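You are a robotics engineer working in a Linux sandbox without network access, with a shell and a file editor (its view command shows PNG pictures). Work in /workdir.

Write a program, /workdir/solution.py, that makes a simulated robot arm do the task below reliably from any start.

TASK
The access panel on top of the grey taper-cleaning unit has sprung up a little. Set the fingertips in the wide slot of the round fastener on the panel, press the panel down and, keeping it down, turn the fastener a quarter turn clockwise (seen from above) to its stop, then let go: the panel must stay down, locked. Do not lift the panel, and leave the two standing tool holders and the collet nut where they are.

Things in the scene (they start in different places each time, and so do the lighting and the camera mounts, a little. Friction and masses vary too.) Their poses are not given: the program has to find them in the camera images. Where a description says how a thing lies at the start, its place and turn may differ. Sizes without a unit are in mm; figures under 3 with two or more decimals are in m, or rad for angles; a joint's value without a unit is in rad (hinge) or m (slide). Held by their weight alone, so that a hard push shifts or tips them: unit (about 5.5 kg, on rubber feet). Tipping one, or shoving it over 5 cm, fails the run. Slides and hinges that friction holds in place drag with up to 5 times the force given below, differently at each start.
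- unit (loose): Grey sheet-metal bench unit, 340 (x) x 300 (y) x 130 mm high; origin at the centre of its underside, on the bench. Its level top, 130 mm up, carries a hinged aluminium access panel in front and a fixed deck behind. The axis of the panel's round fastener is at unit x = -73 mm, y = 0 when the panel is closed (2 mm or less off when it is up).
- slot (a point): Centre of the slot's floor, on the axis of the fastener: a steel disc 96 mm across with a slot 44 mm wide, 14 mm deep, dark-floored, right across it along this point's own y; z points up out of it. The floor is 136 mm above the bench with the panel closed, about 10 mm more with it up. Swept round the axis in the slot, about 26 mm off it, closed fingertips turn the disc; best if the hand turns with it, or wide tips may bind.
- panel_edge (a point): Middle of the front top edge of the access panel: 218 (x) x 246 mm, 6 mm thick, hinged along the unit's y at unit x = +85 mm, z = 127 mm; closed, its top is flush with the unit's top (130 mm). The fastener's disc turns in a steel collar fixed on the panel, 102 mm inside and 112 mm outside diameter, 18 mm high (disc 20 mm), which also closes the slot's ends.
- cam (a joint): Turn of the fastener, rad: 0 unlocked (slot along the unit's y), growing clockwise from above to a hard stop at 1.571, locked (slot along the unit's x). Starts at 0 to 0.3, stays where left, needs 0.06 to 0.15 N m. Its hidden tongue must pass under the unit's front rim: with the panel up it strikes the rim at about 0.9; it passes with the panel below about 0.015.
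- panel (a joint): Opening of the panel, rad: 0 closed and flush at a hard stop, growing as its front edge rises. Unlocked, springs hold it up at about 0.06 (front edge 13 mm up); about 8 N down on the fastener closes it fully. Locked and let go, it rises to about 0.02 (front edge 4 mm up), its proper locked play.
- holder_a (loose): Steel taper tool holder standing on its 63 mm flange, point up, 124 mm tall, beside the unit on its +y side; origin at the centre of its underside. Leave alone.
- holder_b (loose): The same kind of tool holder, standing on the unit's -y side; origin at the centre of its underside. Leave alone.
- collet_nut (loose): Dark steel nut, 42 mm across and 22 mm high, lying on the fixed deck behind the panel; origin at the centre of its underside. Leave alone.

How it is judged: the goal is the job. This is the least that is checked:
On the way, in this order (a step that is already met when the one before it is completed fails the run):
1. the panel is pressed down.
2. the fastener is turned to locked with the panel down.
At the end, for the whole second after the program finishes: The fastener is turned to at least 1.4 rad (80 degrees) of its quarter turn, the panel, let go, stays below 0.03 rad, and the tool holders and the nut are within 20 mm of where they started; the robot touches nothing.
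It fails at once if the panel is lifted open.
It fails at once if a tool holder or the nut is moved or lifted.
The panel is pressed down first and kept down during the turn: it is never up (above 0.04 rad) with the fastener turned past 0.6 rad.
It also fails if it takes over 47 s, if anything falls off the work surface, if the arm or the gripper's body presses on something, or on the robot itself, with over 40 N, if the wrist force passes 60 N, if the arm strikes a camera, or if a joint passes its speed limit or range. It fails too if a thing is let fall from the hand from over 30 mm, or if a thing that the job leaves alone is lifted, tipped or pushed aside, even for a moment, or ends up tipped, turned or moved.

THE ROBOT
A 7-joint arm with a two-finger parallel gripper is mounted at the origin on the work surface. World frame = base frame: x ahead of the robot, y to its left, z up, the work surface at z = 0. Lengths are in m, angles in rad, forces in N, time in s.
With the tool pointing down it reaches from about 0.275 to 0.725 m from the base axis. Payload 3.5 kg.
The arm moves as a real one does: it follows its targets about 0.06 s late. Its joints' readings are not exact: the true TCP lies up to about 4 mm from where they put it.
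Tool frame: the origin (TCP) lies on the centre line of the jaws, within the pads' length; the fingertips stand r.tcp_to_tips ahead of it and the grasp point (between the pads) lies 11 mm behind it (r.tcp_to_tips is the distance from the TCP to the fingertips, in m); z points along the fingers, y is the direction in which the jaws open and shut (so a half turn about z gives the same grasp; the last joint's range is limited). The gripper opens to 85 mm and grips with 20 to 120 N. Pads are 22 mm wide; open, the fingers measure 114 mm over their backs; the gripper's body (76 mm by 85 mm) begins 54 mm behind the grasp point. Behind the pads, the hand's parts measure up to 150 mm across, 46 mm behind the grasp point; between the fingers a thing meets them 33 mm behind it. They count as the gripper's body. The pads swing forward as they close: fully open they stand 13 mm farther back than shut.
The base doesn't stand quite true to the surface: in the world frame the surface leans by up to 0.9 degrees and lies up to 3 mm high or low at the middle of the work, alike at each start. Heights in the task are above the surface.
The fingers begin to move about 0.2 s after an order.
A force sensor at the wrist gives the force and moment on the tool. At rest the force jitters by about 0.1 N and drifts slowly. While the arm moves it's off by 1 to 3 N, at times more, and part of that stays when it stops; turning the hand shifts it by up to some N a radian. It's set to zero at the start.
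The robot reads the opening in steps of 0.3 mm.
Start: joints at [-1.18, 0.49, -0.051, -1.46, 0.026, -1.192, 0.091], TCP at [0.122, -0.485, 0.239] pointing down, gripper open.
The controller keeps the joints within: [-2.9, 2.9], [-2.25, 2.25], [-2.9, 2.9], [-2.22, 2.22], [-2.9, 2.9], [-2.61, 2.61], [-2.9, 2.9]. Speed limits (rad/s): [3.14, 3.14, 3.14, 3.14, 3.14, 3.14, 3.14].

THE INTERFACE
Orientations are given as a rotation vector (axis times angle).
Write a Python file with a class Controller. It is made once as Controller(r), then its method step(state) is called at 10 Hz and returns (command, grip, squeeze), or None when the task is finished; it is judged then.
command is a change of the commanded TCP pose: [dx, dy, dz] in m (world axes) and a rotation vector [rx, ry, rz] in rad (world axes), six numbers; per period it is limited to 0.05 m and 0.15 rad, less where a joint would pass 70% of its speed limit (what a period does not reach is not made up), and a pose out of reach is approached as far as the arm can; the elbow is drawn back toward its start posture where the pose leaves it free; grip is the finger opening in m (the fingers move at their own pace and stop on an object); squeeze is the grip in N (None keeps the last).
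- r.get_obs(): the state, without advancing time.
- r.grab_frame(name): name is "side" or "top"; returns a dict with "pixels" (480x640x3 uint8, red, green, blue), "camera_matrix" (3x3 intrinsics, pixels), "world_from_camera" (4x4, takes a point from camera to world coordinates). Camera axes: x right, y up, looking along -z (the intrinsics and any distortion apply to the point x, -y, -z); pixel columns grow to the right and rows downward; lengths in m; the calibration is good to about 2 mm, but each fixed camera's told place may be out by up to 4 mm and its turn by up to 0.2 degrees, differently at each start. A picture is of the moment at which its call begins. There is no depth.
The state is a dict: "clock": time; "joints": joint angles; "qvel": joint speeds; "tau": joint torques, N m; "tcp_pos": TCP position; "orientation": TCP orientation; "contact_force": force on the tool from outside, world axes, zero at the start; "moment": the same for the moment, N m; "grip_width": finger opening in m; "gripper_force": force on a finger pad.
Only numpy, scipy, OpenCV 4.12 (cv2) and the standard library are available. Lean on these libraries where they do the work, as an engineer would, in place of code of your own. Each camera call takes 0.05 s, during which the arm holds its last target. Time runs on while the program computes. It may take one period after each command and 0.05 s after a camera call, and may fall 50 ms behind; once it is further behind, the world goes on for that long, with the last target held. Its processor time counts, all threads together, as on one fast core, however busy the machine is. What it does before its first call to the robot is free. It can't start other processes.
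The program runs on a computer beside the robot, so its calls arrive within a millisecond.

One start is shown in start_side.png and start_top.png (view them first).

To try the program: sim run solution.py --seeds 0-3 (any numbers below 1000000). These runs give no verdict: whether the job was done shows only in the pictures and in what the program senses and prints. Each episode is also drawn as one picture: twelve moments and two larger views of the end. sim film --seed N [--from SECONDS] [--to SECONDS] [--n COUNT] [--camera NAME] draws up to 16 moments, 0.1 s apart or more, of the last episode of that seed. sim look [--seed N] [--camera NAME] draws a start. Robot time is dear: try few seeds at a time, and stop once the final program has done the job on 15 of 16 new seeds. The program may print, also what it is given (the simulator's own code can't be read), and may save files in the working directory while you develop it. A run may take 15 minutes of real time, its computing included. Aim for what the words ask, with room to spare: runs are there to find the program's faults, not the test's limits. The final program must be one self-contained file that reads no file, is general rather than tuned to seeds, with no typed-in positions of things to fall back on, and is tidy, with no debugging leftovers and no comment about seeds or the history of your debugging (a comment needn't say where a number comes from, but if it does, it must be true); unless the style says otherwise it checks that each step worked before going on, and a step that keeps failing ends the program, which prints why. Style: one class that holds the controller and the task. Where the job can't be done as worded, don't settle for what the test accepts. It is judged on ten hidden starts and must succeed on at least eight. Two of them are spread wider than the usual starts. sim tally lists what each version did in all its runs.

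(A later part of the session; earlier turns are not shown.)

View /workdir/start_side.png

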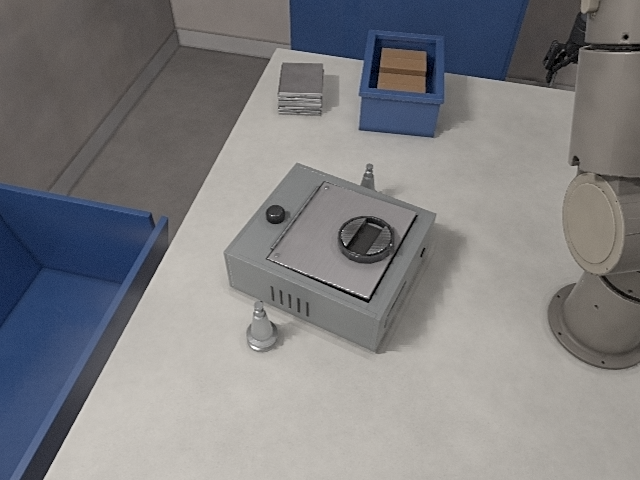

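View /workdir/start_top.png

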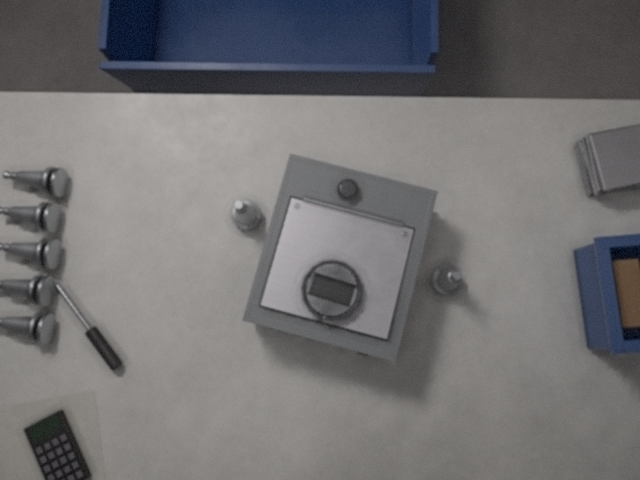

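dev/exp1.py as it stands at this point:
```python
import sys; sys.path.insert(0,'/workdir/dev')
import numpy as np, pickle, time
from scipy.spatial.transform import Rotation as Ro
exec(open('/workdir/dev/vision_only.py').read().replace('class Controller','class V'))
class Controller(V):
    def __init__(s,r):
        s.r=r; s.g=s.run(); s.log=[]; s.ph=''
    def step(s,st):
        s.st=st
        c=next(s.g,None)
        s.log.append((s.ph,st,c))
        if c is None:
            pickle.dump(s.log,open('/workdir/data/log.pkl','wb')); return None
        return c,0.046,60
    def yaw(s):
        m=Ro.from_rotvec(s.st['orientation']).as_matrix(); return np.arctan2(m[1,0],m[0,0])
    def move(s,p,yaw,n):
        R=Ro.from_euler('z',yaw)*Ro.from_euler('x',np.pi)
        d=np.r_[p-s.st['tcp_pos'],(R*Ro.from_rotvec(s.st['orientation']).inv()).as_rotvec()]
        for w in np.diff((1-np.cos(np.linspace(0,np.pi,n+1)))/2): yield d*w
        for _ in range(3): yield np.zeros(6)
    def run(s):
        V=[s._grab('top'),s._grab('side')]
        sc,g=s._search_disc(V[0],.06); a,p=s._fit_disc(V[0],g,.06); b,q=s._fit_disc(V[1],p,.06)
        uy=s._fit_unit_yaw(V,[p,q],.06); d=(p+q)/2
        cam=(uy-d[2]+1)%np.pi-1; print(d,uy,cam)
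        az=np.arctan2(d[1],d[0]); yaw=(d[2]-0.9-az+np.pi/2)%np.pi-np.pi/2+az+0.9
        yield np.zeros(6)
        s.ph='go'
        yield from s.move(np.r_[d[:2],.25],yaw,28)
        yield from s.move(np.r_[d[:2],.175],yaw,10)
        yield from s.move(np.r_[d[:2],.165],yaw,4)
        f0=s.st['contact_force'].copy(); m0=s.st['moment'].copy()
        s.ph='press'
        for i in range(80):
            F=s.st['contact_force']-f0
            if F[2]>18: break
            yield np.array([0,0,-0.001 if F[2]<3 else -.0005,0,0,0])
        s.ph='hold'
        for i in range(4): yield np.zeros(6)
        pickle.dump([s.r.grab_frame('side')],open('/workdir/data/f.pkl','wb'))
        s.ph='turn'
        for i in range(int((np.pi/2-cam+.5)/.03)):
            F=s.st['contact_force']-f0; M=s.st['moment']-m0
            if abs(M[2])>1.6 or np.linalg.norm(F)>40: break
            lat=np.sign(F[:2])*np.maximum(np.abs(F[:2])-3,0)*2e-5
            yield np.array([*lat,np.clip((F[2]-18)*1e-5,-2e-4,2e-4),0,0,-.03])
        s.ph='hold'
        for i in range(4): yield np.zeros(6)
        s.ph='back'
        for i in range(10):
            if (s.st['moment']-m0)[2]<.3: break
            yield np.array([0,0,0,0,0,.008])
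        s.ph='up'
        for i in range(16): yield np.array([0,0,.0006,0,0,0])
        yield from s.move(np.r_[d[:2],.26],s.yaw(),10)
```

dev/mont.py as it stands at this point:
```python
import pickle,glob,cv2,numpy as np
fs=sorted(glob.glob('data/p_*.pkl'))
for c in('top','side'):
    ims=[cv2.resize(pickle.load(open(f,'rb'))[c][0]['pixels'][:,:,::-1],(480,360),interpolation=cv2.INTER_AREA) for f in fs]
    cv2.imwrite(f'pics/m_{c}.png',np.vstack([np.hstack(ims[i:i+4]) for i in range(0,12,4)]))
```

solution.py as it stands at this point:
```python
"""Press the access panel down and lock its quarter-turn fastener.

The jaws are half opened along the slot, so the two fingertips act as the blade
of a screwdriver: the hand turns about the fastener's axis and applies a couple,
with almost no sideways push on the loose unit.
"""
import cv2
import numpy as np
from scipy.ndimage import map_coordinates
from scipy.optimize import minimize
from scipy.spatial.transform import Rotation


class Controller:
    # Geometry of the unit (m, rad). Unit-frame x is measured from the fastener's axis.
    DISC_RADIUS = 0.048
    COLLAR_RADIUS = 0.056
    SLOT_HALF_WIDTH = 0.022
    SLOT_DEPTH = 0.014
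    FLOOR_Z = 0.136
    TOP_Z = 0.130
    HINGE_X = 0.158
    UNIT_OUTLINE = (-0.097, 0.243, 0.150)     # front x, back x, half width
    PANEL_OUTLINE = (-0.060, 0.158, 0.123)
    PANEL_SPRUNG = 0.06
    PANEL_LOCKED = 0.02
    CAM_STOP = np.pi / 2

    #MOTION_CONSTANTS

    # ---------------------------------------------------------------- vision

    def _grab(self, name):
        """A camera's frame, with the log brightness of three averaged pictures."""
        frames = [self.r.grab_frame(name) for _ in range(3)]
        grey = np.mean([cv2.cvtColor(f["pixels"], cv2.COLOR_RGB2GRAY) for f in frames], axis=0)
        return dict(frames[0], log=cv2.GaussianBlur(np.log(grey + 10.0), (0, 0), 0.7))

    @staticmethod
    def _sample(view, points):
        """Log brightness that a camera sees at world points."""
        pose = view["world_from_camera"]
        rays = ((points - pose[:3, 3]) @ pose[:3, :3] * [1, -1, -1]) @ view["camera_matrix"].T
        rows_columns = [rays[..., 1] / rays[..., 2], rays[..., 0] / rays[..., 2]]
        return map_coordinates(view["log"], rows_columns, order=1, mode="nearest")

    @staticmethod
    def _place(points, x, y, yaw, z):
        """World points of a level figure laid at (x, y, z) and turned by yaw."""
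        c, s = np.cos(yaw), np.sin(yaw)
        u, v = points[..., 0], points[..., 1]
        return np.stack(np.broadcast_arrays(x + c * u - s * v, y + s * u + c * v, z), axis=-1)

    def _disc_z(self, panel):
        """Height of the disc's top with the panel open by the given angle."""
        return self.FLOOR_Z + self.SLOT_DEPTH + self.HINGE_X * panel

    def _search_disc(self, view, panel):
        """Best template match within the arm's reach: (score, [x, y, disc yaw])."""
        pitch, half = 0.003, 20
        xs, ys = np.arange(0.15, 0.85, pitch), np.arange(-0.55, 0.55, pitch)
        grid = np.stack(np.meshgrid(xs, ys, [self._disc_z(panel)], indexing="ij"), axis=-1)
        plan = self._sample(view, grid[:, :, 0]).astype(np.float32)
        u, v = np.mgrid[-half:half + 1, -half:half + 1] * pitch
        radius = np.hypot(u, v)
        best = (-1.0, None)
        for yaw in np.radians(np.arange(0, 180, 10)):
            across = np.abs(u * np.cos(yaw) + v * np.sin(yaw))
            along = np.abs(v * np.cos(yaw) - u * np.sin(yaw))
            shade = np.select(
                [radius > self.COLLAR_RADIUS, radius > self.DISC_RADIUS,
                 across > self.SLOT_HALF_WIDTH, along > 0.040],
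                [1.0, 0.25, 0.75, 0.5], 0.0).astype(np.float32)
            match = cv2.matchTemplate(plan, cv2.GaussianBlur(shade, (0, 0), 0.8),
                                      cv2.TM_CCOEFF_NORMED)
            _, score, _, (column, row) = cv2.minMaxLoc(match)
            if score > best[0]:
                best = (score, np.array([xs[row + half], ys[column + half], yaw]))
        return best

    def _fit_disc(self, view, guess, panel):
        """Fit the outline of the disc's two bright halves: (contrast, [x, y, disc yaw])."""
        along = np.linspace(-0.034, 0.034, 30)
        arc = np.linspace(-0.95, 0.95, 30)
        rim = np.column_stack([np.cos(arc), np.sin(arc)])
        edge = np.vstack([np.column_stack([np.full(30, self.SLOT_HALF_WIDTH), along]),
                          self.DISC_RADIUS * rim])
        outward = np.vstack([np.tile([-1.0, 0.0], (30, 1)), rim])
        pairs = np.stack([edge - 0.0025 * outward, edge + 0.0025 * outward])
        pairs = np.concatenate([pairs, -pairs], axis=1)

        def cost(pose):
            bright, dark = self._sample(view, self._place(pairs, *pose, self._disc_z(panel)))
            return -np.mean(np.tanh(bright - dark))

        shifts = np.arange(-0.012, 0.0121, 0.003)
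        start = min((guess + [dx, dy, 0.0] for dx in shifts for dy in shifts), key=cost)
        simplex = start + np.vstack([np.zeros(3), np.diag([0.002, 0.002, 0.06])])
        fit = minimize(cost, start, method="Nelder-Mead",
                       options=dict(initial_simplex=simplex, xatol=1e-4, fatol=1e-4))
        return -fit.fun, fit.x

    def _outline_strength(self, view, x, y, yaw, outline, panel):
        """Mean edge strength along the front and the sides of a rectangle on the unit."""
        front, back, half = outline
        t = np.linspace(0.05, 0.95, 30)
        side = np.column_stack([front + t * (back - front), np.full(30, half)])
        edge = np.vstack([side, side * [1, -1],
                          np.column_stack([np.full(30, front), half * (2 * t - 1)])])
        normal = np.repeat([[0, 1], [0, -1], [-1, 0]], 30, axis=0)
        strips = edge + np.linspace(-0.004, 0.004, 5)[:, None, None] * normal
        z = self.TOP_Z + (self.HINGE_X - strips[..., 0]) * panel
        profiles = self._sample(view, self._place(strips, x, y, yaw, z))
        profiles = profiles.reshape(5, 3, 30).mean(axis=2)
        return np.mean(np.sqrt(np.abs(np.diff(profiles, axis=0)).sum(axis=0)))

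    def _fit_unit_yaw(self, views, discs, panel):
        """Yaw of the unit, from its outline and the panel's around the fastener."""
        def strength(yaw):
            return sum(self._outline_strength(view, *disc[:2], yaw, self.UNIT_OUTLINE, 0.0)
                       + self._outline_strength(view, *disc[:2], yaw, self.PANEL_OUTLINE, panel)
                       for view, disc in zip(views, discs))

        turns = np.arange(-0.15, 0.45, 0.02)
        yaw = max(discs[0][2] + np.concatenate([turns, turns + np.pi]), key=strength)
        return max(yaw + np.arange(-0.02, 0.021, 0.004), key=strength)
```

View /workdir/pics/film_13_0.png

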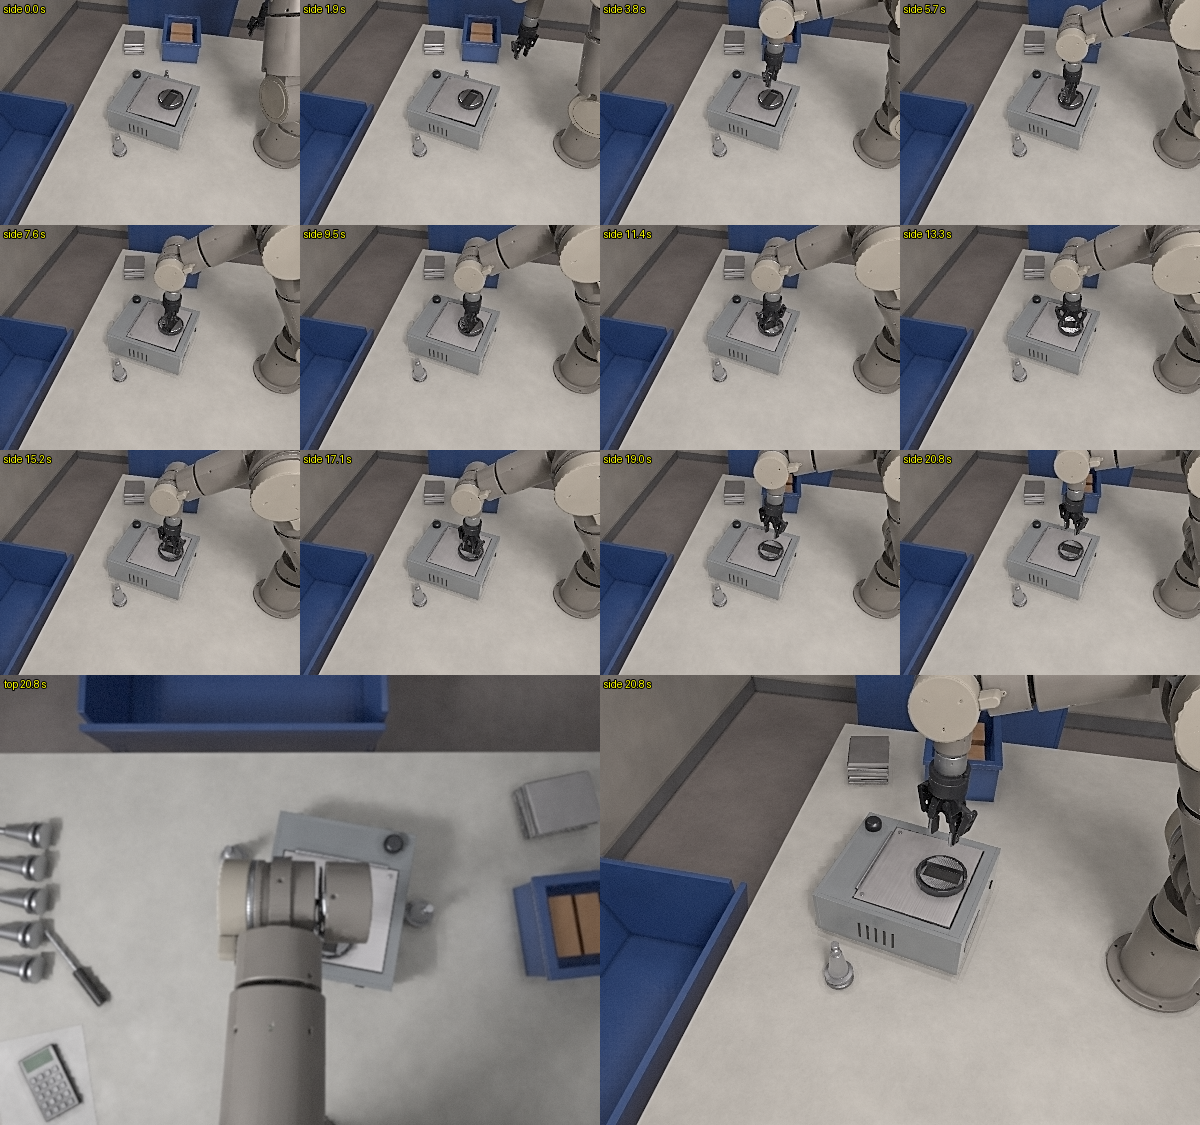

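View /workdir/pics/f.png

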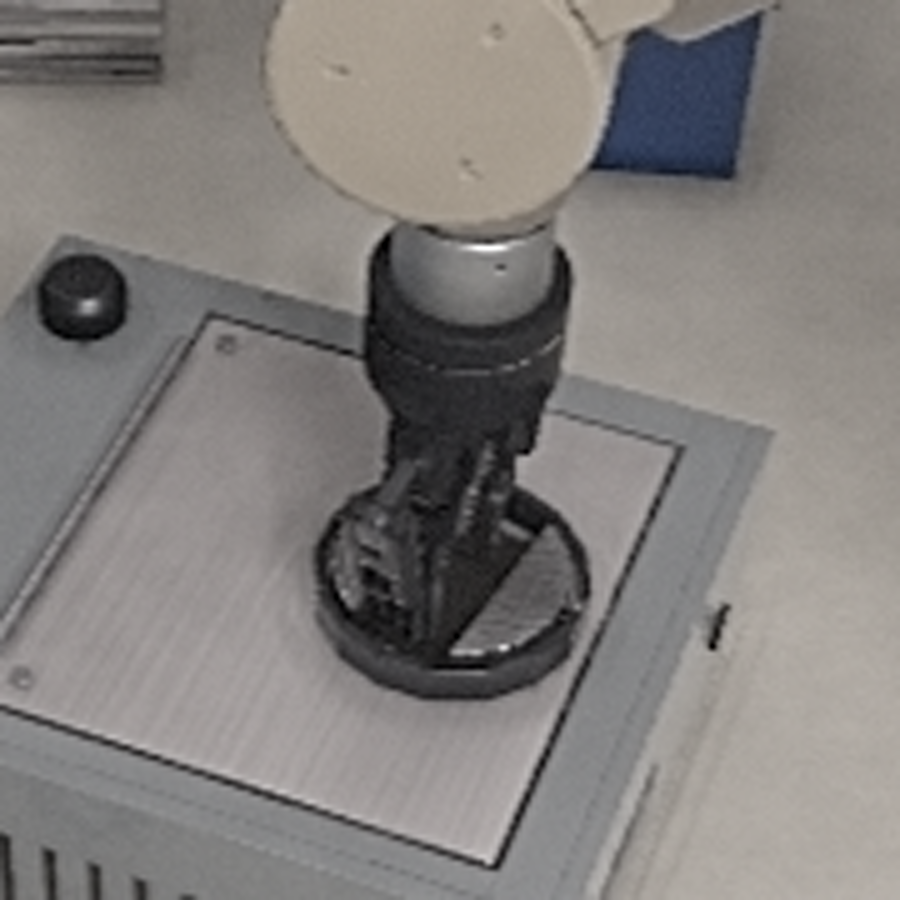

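```bash
cd /workdir; python3 - <<'E'
s=open('dev/vision_only.py').read()
s=s.replace('''    #MOTION_CONSTANTS
''','''    # The hand in the slot.
    BLADE_OPENING = 0.046      # jaws' opening while pressing and turning
    RELEASE_OPENING = 0.030    # narrower, so that the tips leave the slot's walls
    TIP_SETBACK = 0.003        # how far the tips stand behind their shut place at BLADE_OPENING
    BACKLASH = 0.45            # hand's turn from along the slot until both tips meet its walls
    TRAVEL_Z = 0.26

    # Force control (N, N m; the gain in m per N and period).
    PRESS_FORCES = (18.0, 27.0)   # the second is used if the first is not enough
    STOP_TORQUE = 1.2             # the fastener's own drag is at most 0.75
    FORCE_LIMIT = 45.0
    SIDE_DEADBAND = 4.0           # covers the sensor's shift as the hand turns
    FORCE_GAIN = 3.5e-5

    TIME_LIMIT = 47.0
    ATTEMPT_TIME = 22.0

    def __init__(self, r):
        self.r = r
        self.state = None
        self.opening = self.BLADE_OPENING
        self.force_zero = np.zeros(3)
        self.torque_zero = 0.0
        self.script = self._task()

    def step(self, state):
        self.state = state
        try:
            return next(self.script), self.opening, 60.0
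        except StopIteration:
            return None
        except RuntimeError as reason:
            print(f"Stopped: {reason}")
            return None

    # ------------------------------------------------------------------ task

    def _task(self):
        """The whole job, as a generator of one command per period."""
        home, home_yaw = self.state["tcp_pos"].copy(), self._hand_yaw()
        first = seen = yield from self._look(self.PANEL_SPRUNG)
        while True:
            try:
                yield from self._enter_and_press(seen)
                yield from self._lock(seen["cam"])
            except RuntimeError:
                yield from self._let_go()
                raise
            yield from self._let_go()
            yield from self._move(home, home_yaw)

            seen = yield from self._look(self.PANEL_LOCKED)
            panel = self.PANEL_SPRUNG + (seen["height"] - first["height"]) / self.HINGE_X
            report = f"fastener at {seen['cam']:.2f} rad, panel at about {panel:.3f} rad"
            if (seen["cam"] > self.CAM_STOP - 0.1
                    and panel < (self.PANEL_SPRUNG + self.PANEL_LOCKED) / 2):
                print(f"Locked: {report}")
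                return
            if self.state["clock"] + self.ATTEMPT_TIME > self.TIME_LIMIT:
                raise RuntimeError(f"not locked, and no time to try again: {report}")

    def _enter_and_press(self, seen):
        """Set the tips in the slot and press the panel onto its stop."""
        yaw = self._entry_yaw(seen)
        across = np.array([np.cos(yaw), np.sin(yaw)])
        hover_z = self._disc_z(self.PANEL_SPRUNG) + 0.010 + self._tip_length()
        self.opening = self.BLADE_OPENING
        yield from self._move([*seen["centre"], self.TRAVEL_Z], yaw)
        for shift in (0.0, 0.009, -0.009):
            hover = [*(seen["centre"] + shift * across), hover_z]
            yield from self._move(hover, yaw)
            yield from self._settle(hover, yaw)
            self.force_zero = self.state["contact_force"].copy()
            self.torque_zero = self.state["moment"][2]
            yield from self._touch()
            yield from self._close_panel()
            if self._tip_z() < self.FLOOR_Z + self.SLOT_DEPTH / 2:
                return
            yield from self._move([*self.state["tcp_pos"][:2], hover_z], yaw)
        raise RuntimeError("the fingertips keep landing beside the slot")

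    def _entry_yaw(self, seen):
        """Of the two hand yaws along the slot, the one that keeps the last joint mid-range."""
        sweep = self.CAM_STOP - seen["cam"] + self.BACKLASH
        neutral = np.arctan2(*seen["centre"][::-1]) + sweep / 2
        return neutral + self._wrap(seen["disc_yaw"] - neutral, np.pi)

    def _touch(self):
        """Go down until the tips meet something."""
        while self._force()[2] < 1.5:
            if self._tip_z() < self.FLOOR_Z - 0.010:
                raise RuntimeError("nothing was felt where the slot should be")
            near = self._tip_z() < self.FLOOR_Z + 0.006
            command = self._comply(0.0)
            command[2] = -0.0007 if near else -0.0016
            yield command

    def _close_panel(self):
        """Press until the force rises steeply, which tells the hard stop from the springs."""
        for force in self.PRESS_FORCES:
            yield from self._press(force - 6.0, force)
            z = self._tip_z()
            yield from self._press(force - 1.5, force)
            if z - self._tip_z() < 0.0015:
                self.press = force
                return
        raise RuntimeError("the panel does not reach its stop")

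    def _press(self, enough, force):
        """Regulate the press toward force until it is at least enough."""
        for _ in range(40):
            if self._force()[2] >= enough:
                return
            yield self._comply(force)
        raise RuntimeError("the pressing force does not build up")

    def _lock(self, cam):
        """Turn clockwise to the stop; if blocked short of it, ease off and press harder."""
        unlocked_yaw = self._hand_yaw() + cam
        stop_yaw = unlocked_yaw - self.CAM_STOP - self.BACKLASH
        for _ in range(2):
            blocked = yield from self._turn(stop_yaw)
            if blocked and self._hand_yaw() < stop_yaw + 0.25:
                return
            yield from self._ease_torque()
            self.press = self.PRESS_FORCES[-1]
            yield from self._press(self.press - 1.5, self.press)
        # The panel must not be let up with the fastener half turned.
        yield from self._turn(unlocked_yaw + self.BACKLASH)
        raise RuntimeError("the fastener's stop was not felt where it should be")

    def _turn(self, stop_yaw):
        """Turn, pressing, toward a stop expected at stop_yaw; True once the turn is blocked."""
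        sense = np.sign(stop_yaw - self._hand_yaw())
        for _ in range(110):
            to_go = sense * (stop_yaw - self._hand_yaw())
            resistance = -sense * self._torque()
            side = np.linalg.norm(self._force()[:2])
            if resistance > self.STOP_TORQUE and side < 15.0:
                return True
            if to_go < -0.2:
                break
            rate = min(np.interp(to_go, [0.15, 0.35], [0.018, 0.05]),
                       np.interp(resistance, [0.8, self.STOP_TORQUE], [0.05, 0.004]),
                       np.interp(side, [12.0, 28.0], [0.05, 0.0]))
            yield self._comply(self.press, sense * rate if resistance < self.STOP_TORQUE else 0.0)
        return False

    def _ease_torque(self):
        """Take the wind-up out of the arm without dragging the disc back."""
        for _ in range(12):
            if abs(self._torque()) < 0.5:
                return
            yield self._comply(self.press, 0.007 * np.sign(self._torque()))

    def _let_go(self):
        """Let the panel rise gently, free the tips from the walls and lift the hand."""
        yield from self._ease_torque()
        self.opening = self.RELEASE_OPENING
        for _ in range(8):
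            yield np.array([0.0, 0.0, 0.0012, 0.0, 0.0, 0.0])
        yield from self._move([*self.state["tcp_pos"][:2], self.TRAVEL_Z], self._hand_yaw())

    # ---------------------------------------------------------------- motion

    @staticmethod
    def _wrap(angle, period=2 * np.pi):
        return (angle + period / 2) % period - period / 2

    def _hand_yaw(self):
        """Heading of the tool's x, unwrapped about the arm's heading as the last joint is."""
        x, y, _ = self.state["tcp_pos"]
        axis = Rotation.from_rotvec(self.state["orientation"]).apply([1.0, 0.0, 0.0])
        heading = np.arctan2(y, x)
        return heading + self._wrap(np.arctan2(axis[1], axis[0]) - heading)

    def _tip_length(self):
        return self.r.tcp_to_tips - self.TIP_SETBACK

    def _tip_z(self):
        return self.state["tcp_pos"][2] - self._tip_length()

    def _force(self):
        return self.state["contact_force"] - self.force_zero

    def _torque(self):
        return self.state["moment"][2] - self.torque_zero

    def _comply(self, press, turn=0.0):
        """A command that holds a downward force, gives way sideways and turns the hand."""
        force = self._force()
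        if np.linalg.norm(force) > self.FORCE_LIMIT:
            raise RuntimeError("the force on the hand is too high")
        side = max(np.linalg.norm(force[:2]), self.SIDE_DEADBAND)
        excess = np.append(force[:2] * (1 - self.SIDE_DEADBAND / side), force[2] - press)
        return np.append(self.FORCE_GAIN * excess, [0.0, 0.0, turn])

    def _move(self, position, yaw):
        """Go smoothly in a straight line to a pose with the fingers pointing down."""
        shift = np.asarray(position) - self.state["tcp_pos"]
        turn = yaw - self._hand_yaw()
        fingers = Rotation.from_rotvec(self.state["orientation"]).apply([0.0, 0.0, 1.0])
        tilt = np.cross(fingers, [0.0, 0.0, -1.0])
        distance = np.linalg.norm(shift)
        periods = int(max(distance / 0.025, 32 * np.sqrt(distance), abs(turn) / 0.085)) + 1
        yield np.append(np.zeros(3), tilt)
        for share in np.diff(-np.cos(np.linspace(0, np.pi, periods + 1))) / 2:
            yield share * np.append(shift, [0.0, 0.0, turn])
        yield from self._wait(2)

    def _settle(self, position, yaw):
        """Check that the hand has arrived, and correct it if not."""
        for _ in range(3):
            if (np.linalg.norm(position - self.state["tcp_pos"]) < 0.0015
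                    and abs(yaw - self._hand_yaw()) < 0.02):
                return
            yield from self._move(position, yaw)
        raise RuntimeError("the arm does not reach the fastener")

    @staticmethod
    def _wait(periods):
        for _ in range(periods):
            yield np.zeros(6)
''')
s=s.replace('''    def _grab(self, name):''','''    def _look(self, panel):
        """Find the fastener in both cameras, taking the panel to be open by about panel."""
        for _ in range(3):
            views = [self._grab("top"), self._grab("side")]
            seen = self._measure(views, panel)
            yield from self._wait(1)
            if seen:
                return seen
        raise RuntimeError("the fastener is not found in the pictures")

    def _measure(self, views, panel):
        """The fastener's centre, height and turn; None unless both cameras agree on it."""
        for guess in self._search_disc(views[0], panel):
            contrasts, discs = zip(*(self._fit_disc(view, guess, panel) for view in views))
            top, side = discs
            if (min(contrasts) > 0.15 and np.linalg.norm(top[:2] - side[:2]) < 0.02
                    and abs(top[2] - side[2]) < 0.1):
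                disc_yaw = (top[2] + side[2]) / 2
                unit_yaw = self._fit_unit_yaw(views, discs, panel)
                return dict(centre=0.6 * top[:2] + 0.4 * side[:2],
                            height=self._triangulate_height(views, discs, panel),
                            disc_yaw=disc_yaw,
                            cam=self._wrap(unit_yaw - disc_yaw - np.pi / 4, np.pi) + np.pi / 4)
        return None

    def _triangulate_height(self, views, discs, panel):
        """Height at which the two cameras' rays to the disc's centre come closest."""
        z = self._disc_z(panel)
        rays = [np.append(disc[:2], z) - view["world_from_camera"][:3, 3]
                for view, disc in zip(views, discs)]
        spread = rays[0][:2] / rays[0][2] - rays[1][:2] / rays[1][2]
        return z + (discs[1][:2] - discs[0][:2]) @ spread / (spread @ spread)

    def _grab(self, name):''')
a=s.index('    def _search_disc'); b=s.index('    def _fit_disc')
t=s[a:b]
t=t.replace('''"""Best template match within the arm's reach: (score, [x, y, disc yaw])."""''','''"""Template matches within the arm's reach, best first, as [x, y, disc yaw]."""''')
t=t.replace("        best = (-1.0, None)\n","        matches = []\n")
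t=t[:t.index("            if score > best")]+'''            matches.append((score, xs[row + half], ys[column + half], yaw))
        return np.array(sorted(matches, reverse=True))[:8, 1:]

'''
s=s[:a]+t+s[b:]
s=s.replace("turns = np.arange(-0.15, 0.45, 0.02)","turns = np.arange(-0.15, self.CAM_STOP + 0.15, 0.02)")
s=s.replace("        self.force_zero = np.zeros(3)\n","        self.press = self.PRESS_FORCES[0]\n        self.force_zero = np.zeros(3)\n",1)
open('solution.py','w').write(s)
E
cat > dev/vis2.py <<'E'
import sys,pickle,glob,cv2,numpy as np,time
sys.path.insert(0,'.')
from solution import Controller as C
class R:
    def __init__(s,d): s.d=d;s.i=0
    def grab_frame(s,n): s.i+=1; return s.d[n][s.i%3]
for f in sorted(glob.glob('data/p_*.pkl')):
    c=C(R(pickle.load(open(f,'rb')))); t=time.time()
    V=[c._grab('top'),c._grab('side')]
    m=c._measure(V,.06); t=time.time()-t
    # margin: blank the fastener, see whether anything else is accepted
    G=c._search_disc(V[0],.06); ds=[c._fit_disc(v,G[0],.06)[1] for v in V]
    ys=np.arange(0,6.28,.02); S=np.array([sum(c._outline_strength(v,*d[:2],y,c.UNIT_OUTLINE,0)+c._outline_strength(v,*d[:2],y,c.PANEL_OUTLINE,.06) for v,d in zip(V,ds)) for y in ys])
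    far=np.abs(c._wrap(ys-ys[S.argmax()]))>.15
    for v,d in zip(V,ds):
        T=v['world_from_camera'];u=v['camera_matrix']@((np.r_[d[:2],.16]-T[:3,3])@T[:3,:3]*[1,-1,-1]);u=u[:2]/u[2]
        cv2.circle(v['log'],tuple(int(x) for x in u),38,float(np.median(v['log'])),-1)
    print({k:np.round(v,4) for k,v in m.items()},f'{t:.2f} yaw peak {S.max():.2f} vs {S[far].max():.2f}','blank->',c._measure(V,.06))
E
python3 dev/vis2.py
cat > dev/mk.py <<'E'
# build a logging copy of the solution
import sys
extra=sys.argv[1] if len(sys.argv)>1 else ''
open('dev/logged.py','w').write(open('solution.py').read()+'''

import pickle,time
Base=Controller
class Controller(Base):
    log=None
    def step(s,st):
        if s.log is None: s.log=[]; s.name='/workdir/data/log_%d.pkl'%time.time_ns(); print(s.name)
        out=Base.step(s,st); g=s.script; ph=''
        while g is not None and getattr(g,'gi_frame',None):
            if g.__name__!='_wait': ph=g.__name__[1:]
            g=g.gi_yieldfrom
        s.log.append((ph,st,None if out is None else out[0]))
        if out is None or len(s.log)%50==0: pickle.dump(s.log,open(s.name,'wb'))
        return out
'''+(open(extra).read() if extra else ''))
E
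python3 dev/mk.py; sim run dev/logged.py --seeds 1-2
```

```text
{'centre': array([0.5383, 0.0667]), 'height': np.float64(0.1677), 'disc_yaw': np.float64(-0.0414), 'cam': np.float64(0.1287)} 0.61 yaw peak 2.33 vs 1.39 blank-> None
{'centre': array([ 0.4984, -0.0533]), 'height': np.float64(0.1577), 'disc_yaw': np.float64(2.7952), 'cam': np.float64(0.1601)} 0.57 yaw peak 2.35 vs 1.45 blank-> None
{'centre': array([0.4976, 0.0321]), 'height': np.float64(0.1631), 'disc_yaw': np.float64(2.4322), 'cam': np.float64(0.2756)} 0.47 yaw peak 2.19 vs 1.41 blank-> None
{'centre': array([0.502 , 0.0326]), 'height': np.float64(0.1558), 'disc_yaw': np.float64(2.2976), 'cam': np.float64(0.2085)} 0.47 yaw peak 1.98 vs 1.36 blank-> None
{'centre': array([ 0.5256, -0.0868]), 'height': np.float64(0.159), 'disc_yaw': np.float64(2.6538), 'cam': np.float64(0.2016)} 0.42 yaw peak 2.29 vs 1.39 blank-> None
{'centre': array([0.4681, 0.1172]), 'height': np.float64(0.1583), 'disc_yaw': np.float64(0.0422), 'cam': np.float64(0.146)} 0.44 yaw peak 2.40 vs 1.51 blank-> None
{'centre': array([0.4748, 0.0507]), 'height': np.float64(0.1555), 'disc_yaw': np.float64(2.592), 'cam': np.float64(0.243)} 0.47 yaw peak 2.40 vs 1.51 blank-> None
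{'centre': array([0.5242, 0.0179]), 'height': np.float64(0.1586), 'disc_yaw': np.float64(-0.0556), 'cam': np.float64(0.0584)} 0.40 yaw peak 2.49 vs 1.60 blank-> None
{'centre': array([0.4773, 0.081 ]), 'height': np.float64(0.1629), 'disc_yaw': np.float64(0.1729), 'cam': np.float64(0.1713)} 0.44 yaw peak 2.59 vs 1.57 blank-> None
{'centre': array([ 0.5431, -0.0378]), 'height': np.float64(0.1524), 'disc_yaw': np.float64(0.5593), 'cam': np.float64(0.2153)} 0.39 yaw peak 1.97 vs 1.25 blank-> None
{'centre': array([0.5215, 0.0319]), 'height': np.float64(0.1549), 'disc_yaw': np.float64(2.5421), 'cam': np.float64(0.225)} 0.40 yaw peak 2.09 vs 1.26 blank-> None
{'centre': array([ 0.4768, -0.0057]), 'height': np.float64(0.1607), 'disc_yaw': np.float64(2.5241), 'cam': np.float64(0.1539)} 0.40 yaw peak 2.34 vs 1.37 blank-> None
seed 1: ran (21.01 s, 0.21 s of it while the program computed)
  peaks (forces smoothed over 0.04 s; joint_speed as a share of its limit): {'wrist_N': 26.89, 'joint_speed': 0.43}
  printed:
    /workdir/data/log_1799221105621919661.pkl
    Locked: fastener at 1.57 rad, panel at about 0.015 rad
seed 2: ran (22.29 s, 0.19 s of it while the program computed)
  peaks (forces smoothed over 0.04 s; joint_speed as a share of its limit): {'wrist_N': 24.76, 'joint_speed': 0.31}
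  printed:
    /workdir/data/log_1799221105606622212.pkl
    Locked: fastener at 1.57 rad, panel at about 0.021 rad
seed 1 drawn, picture: /workdir/pics/film_15_1.png
seed 2 drawn, picture: /workdir/pics/film_15_2.png
2 run
```

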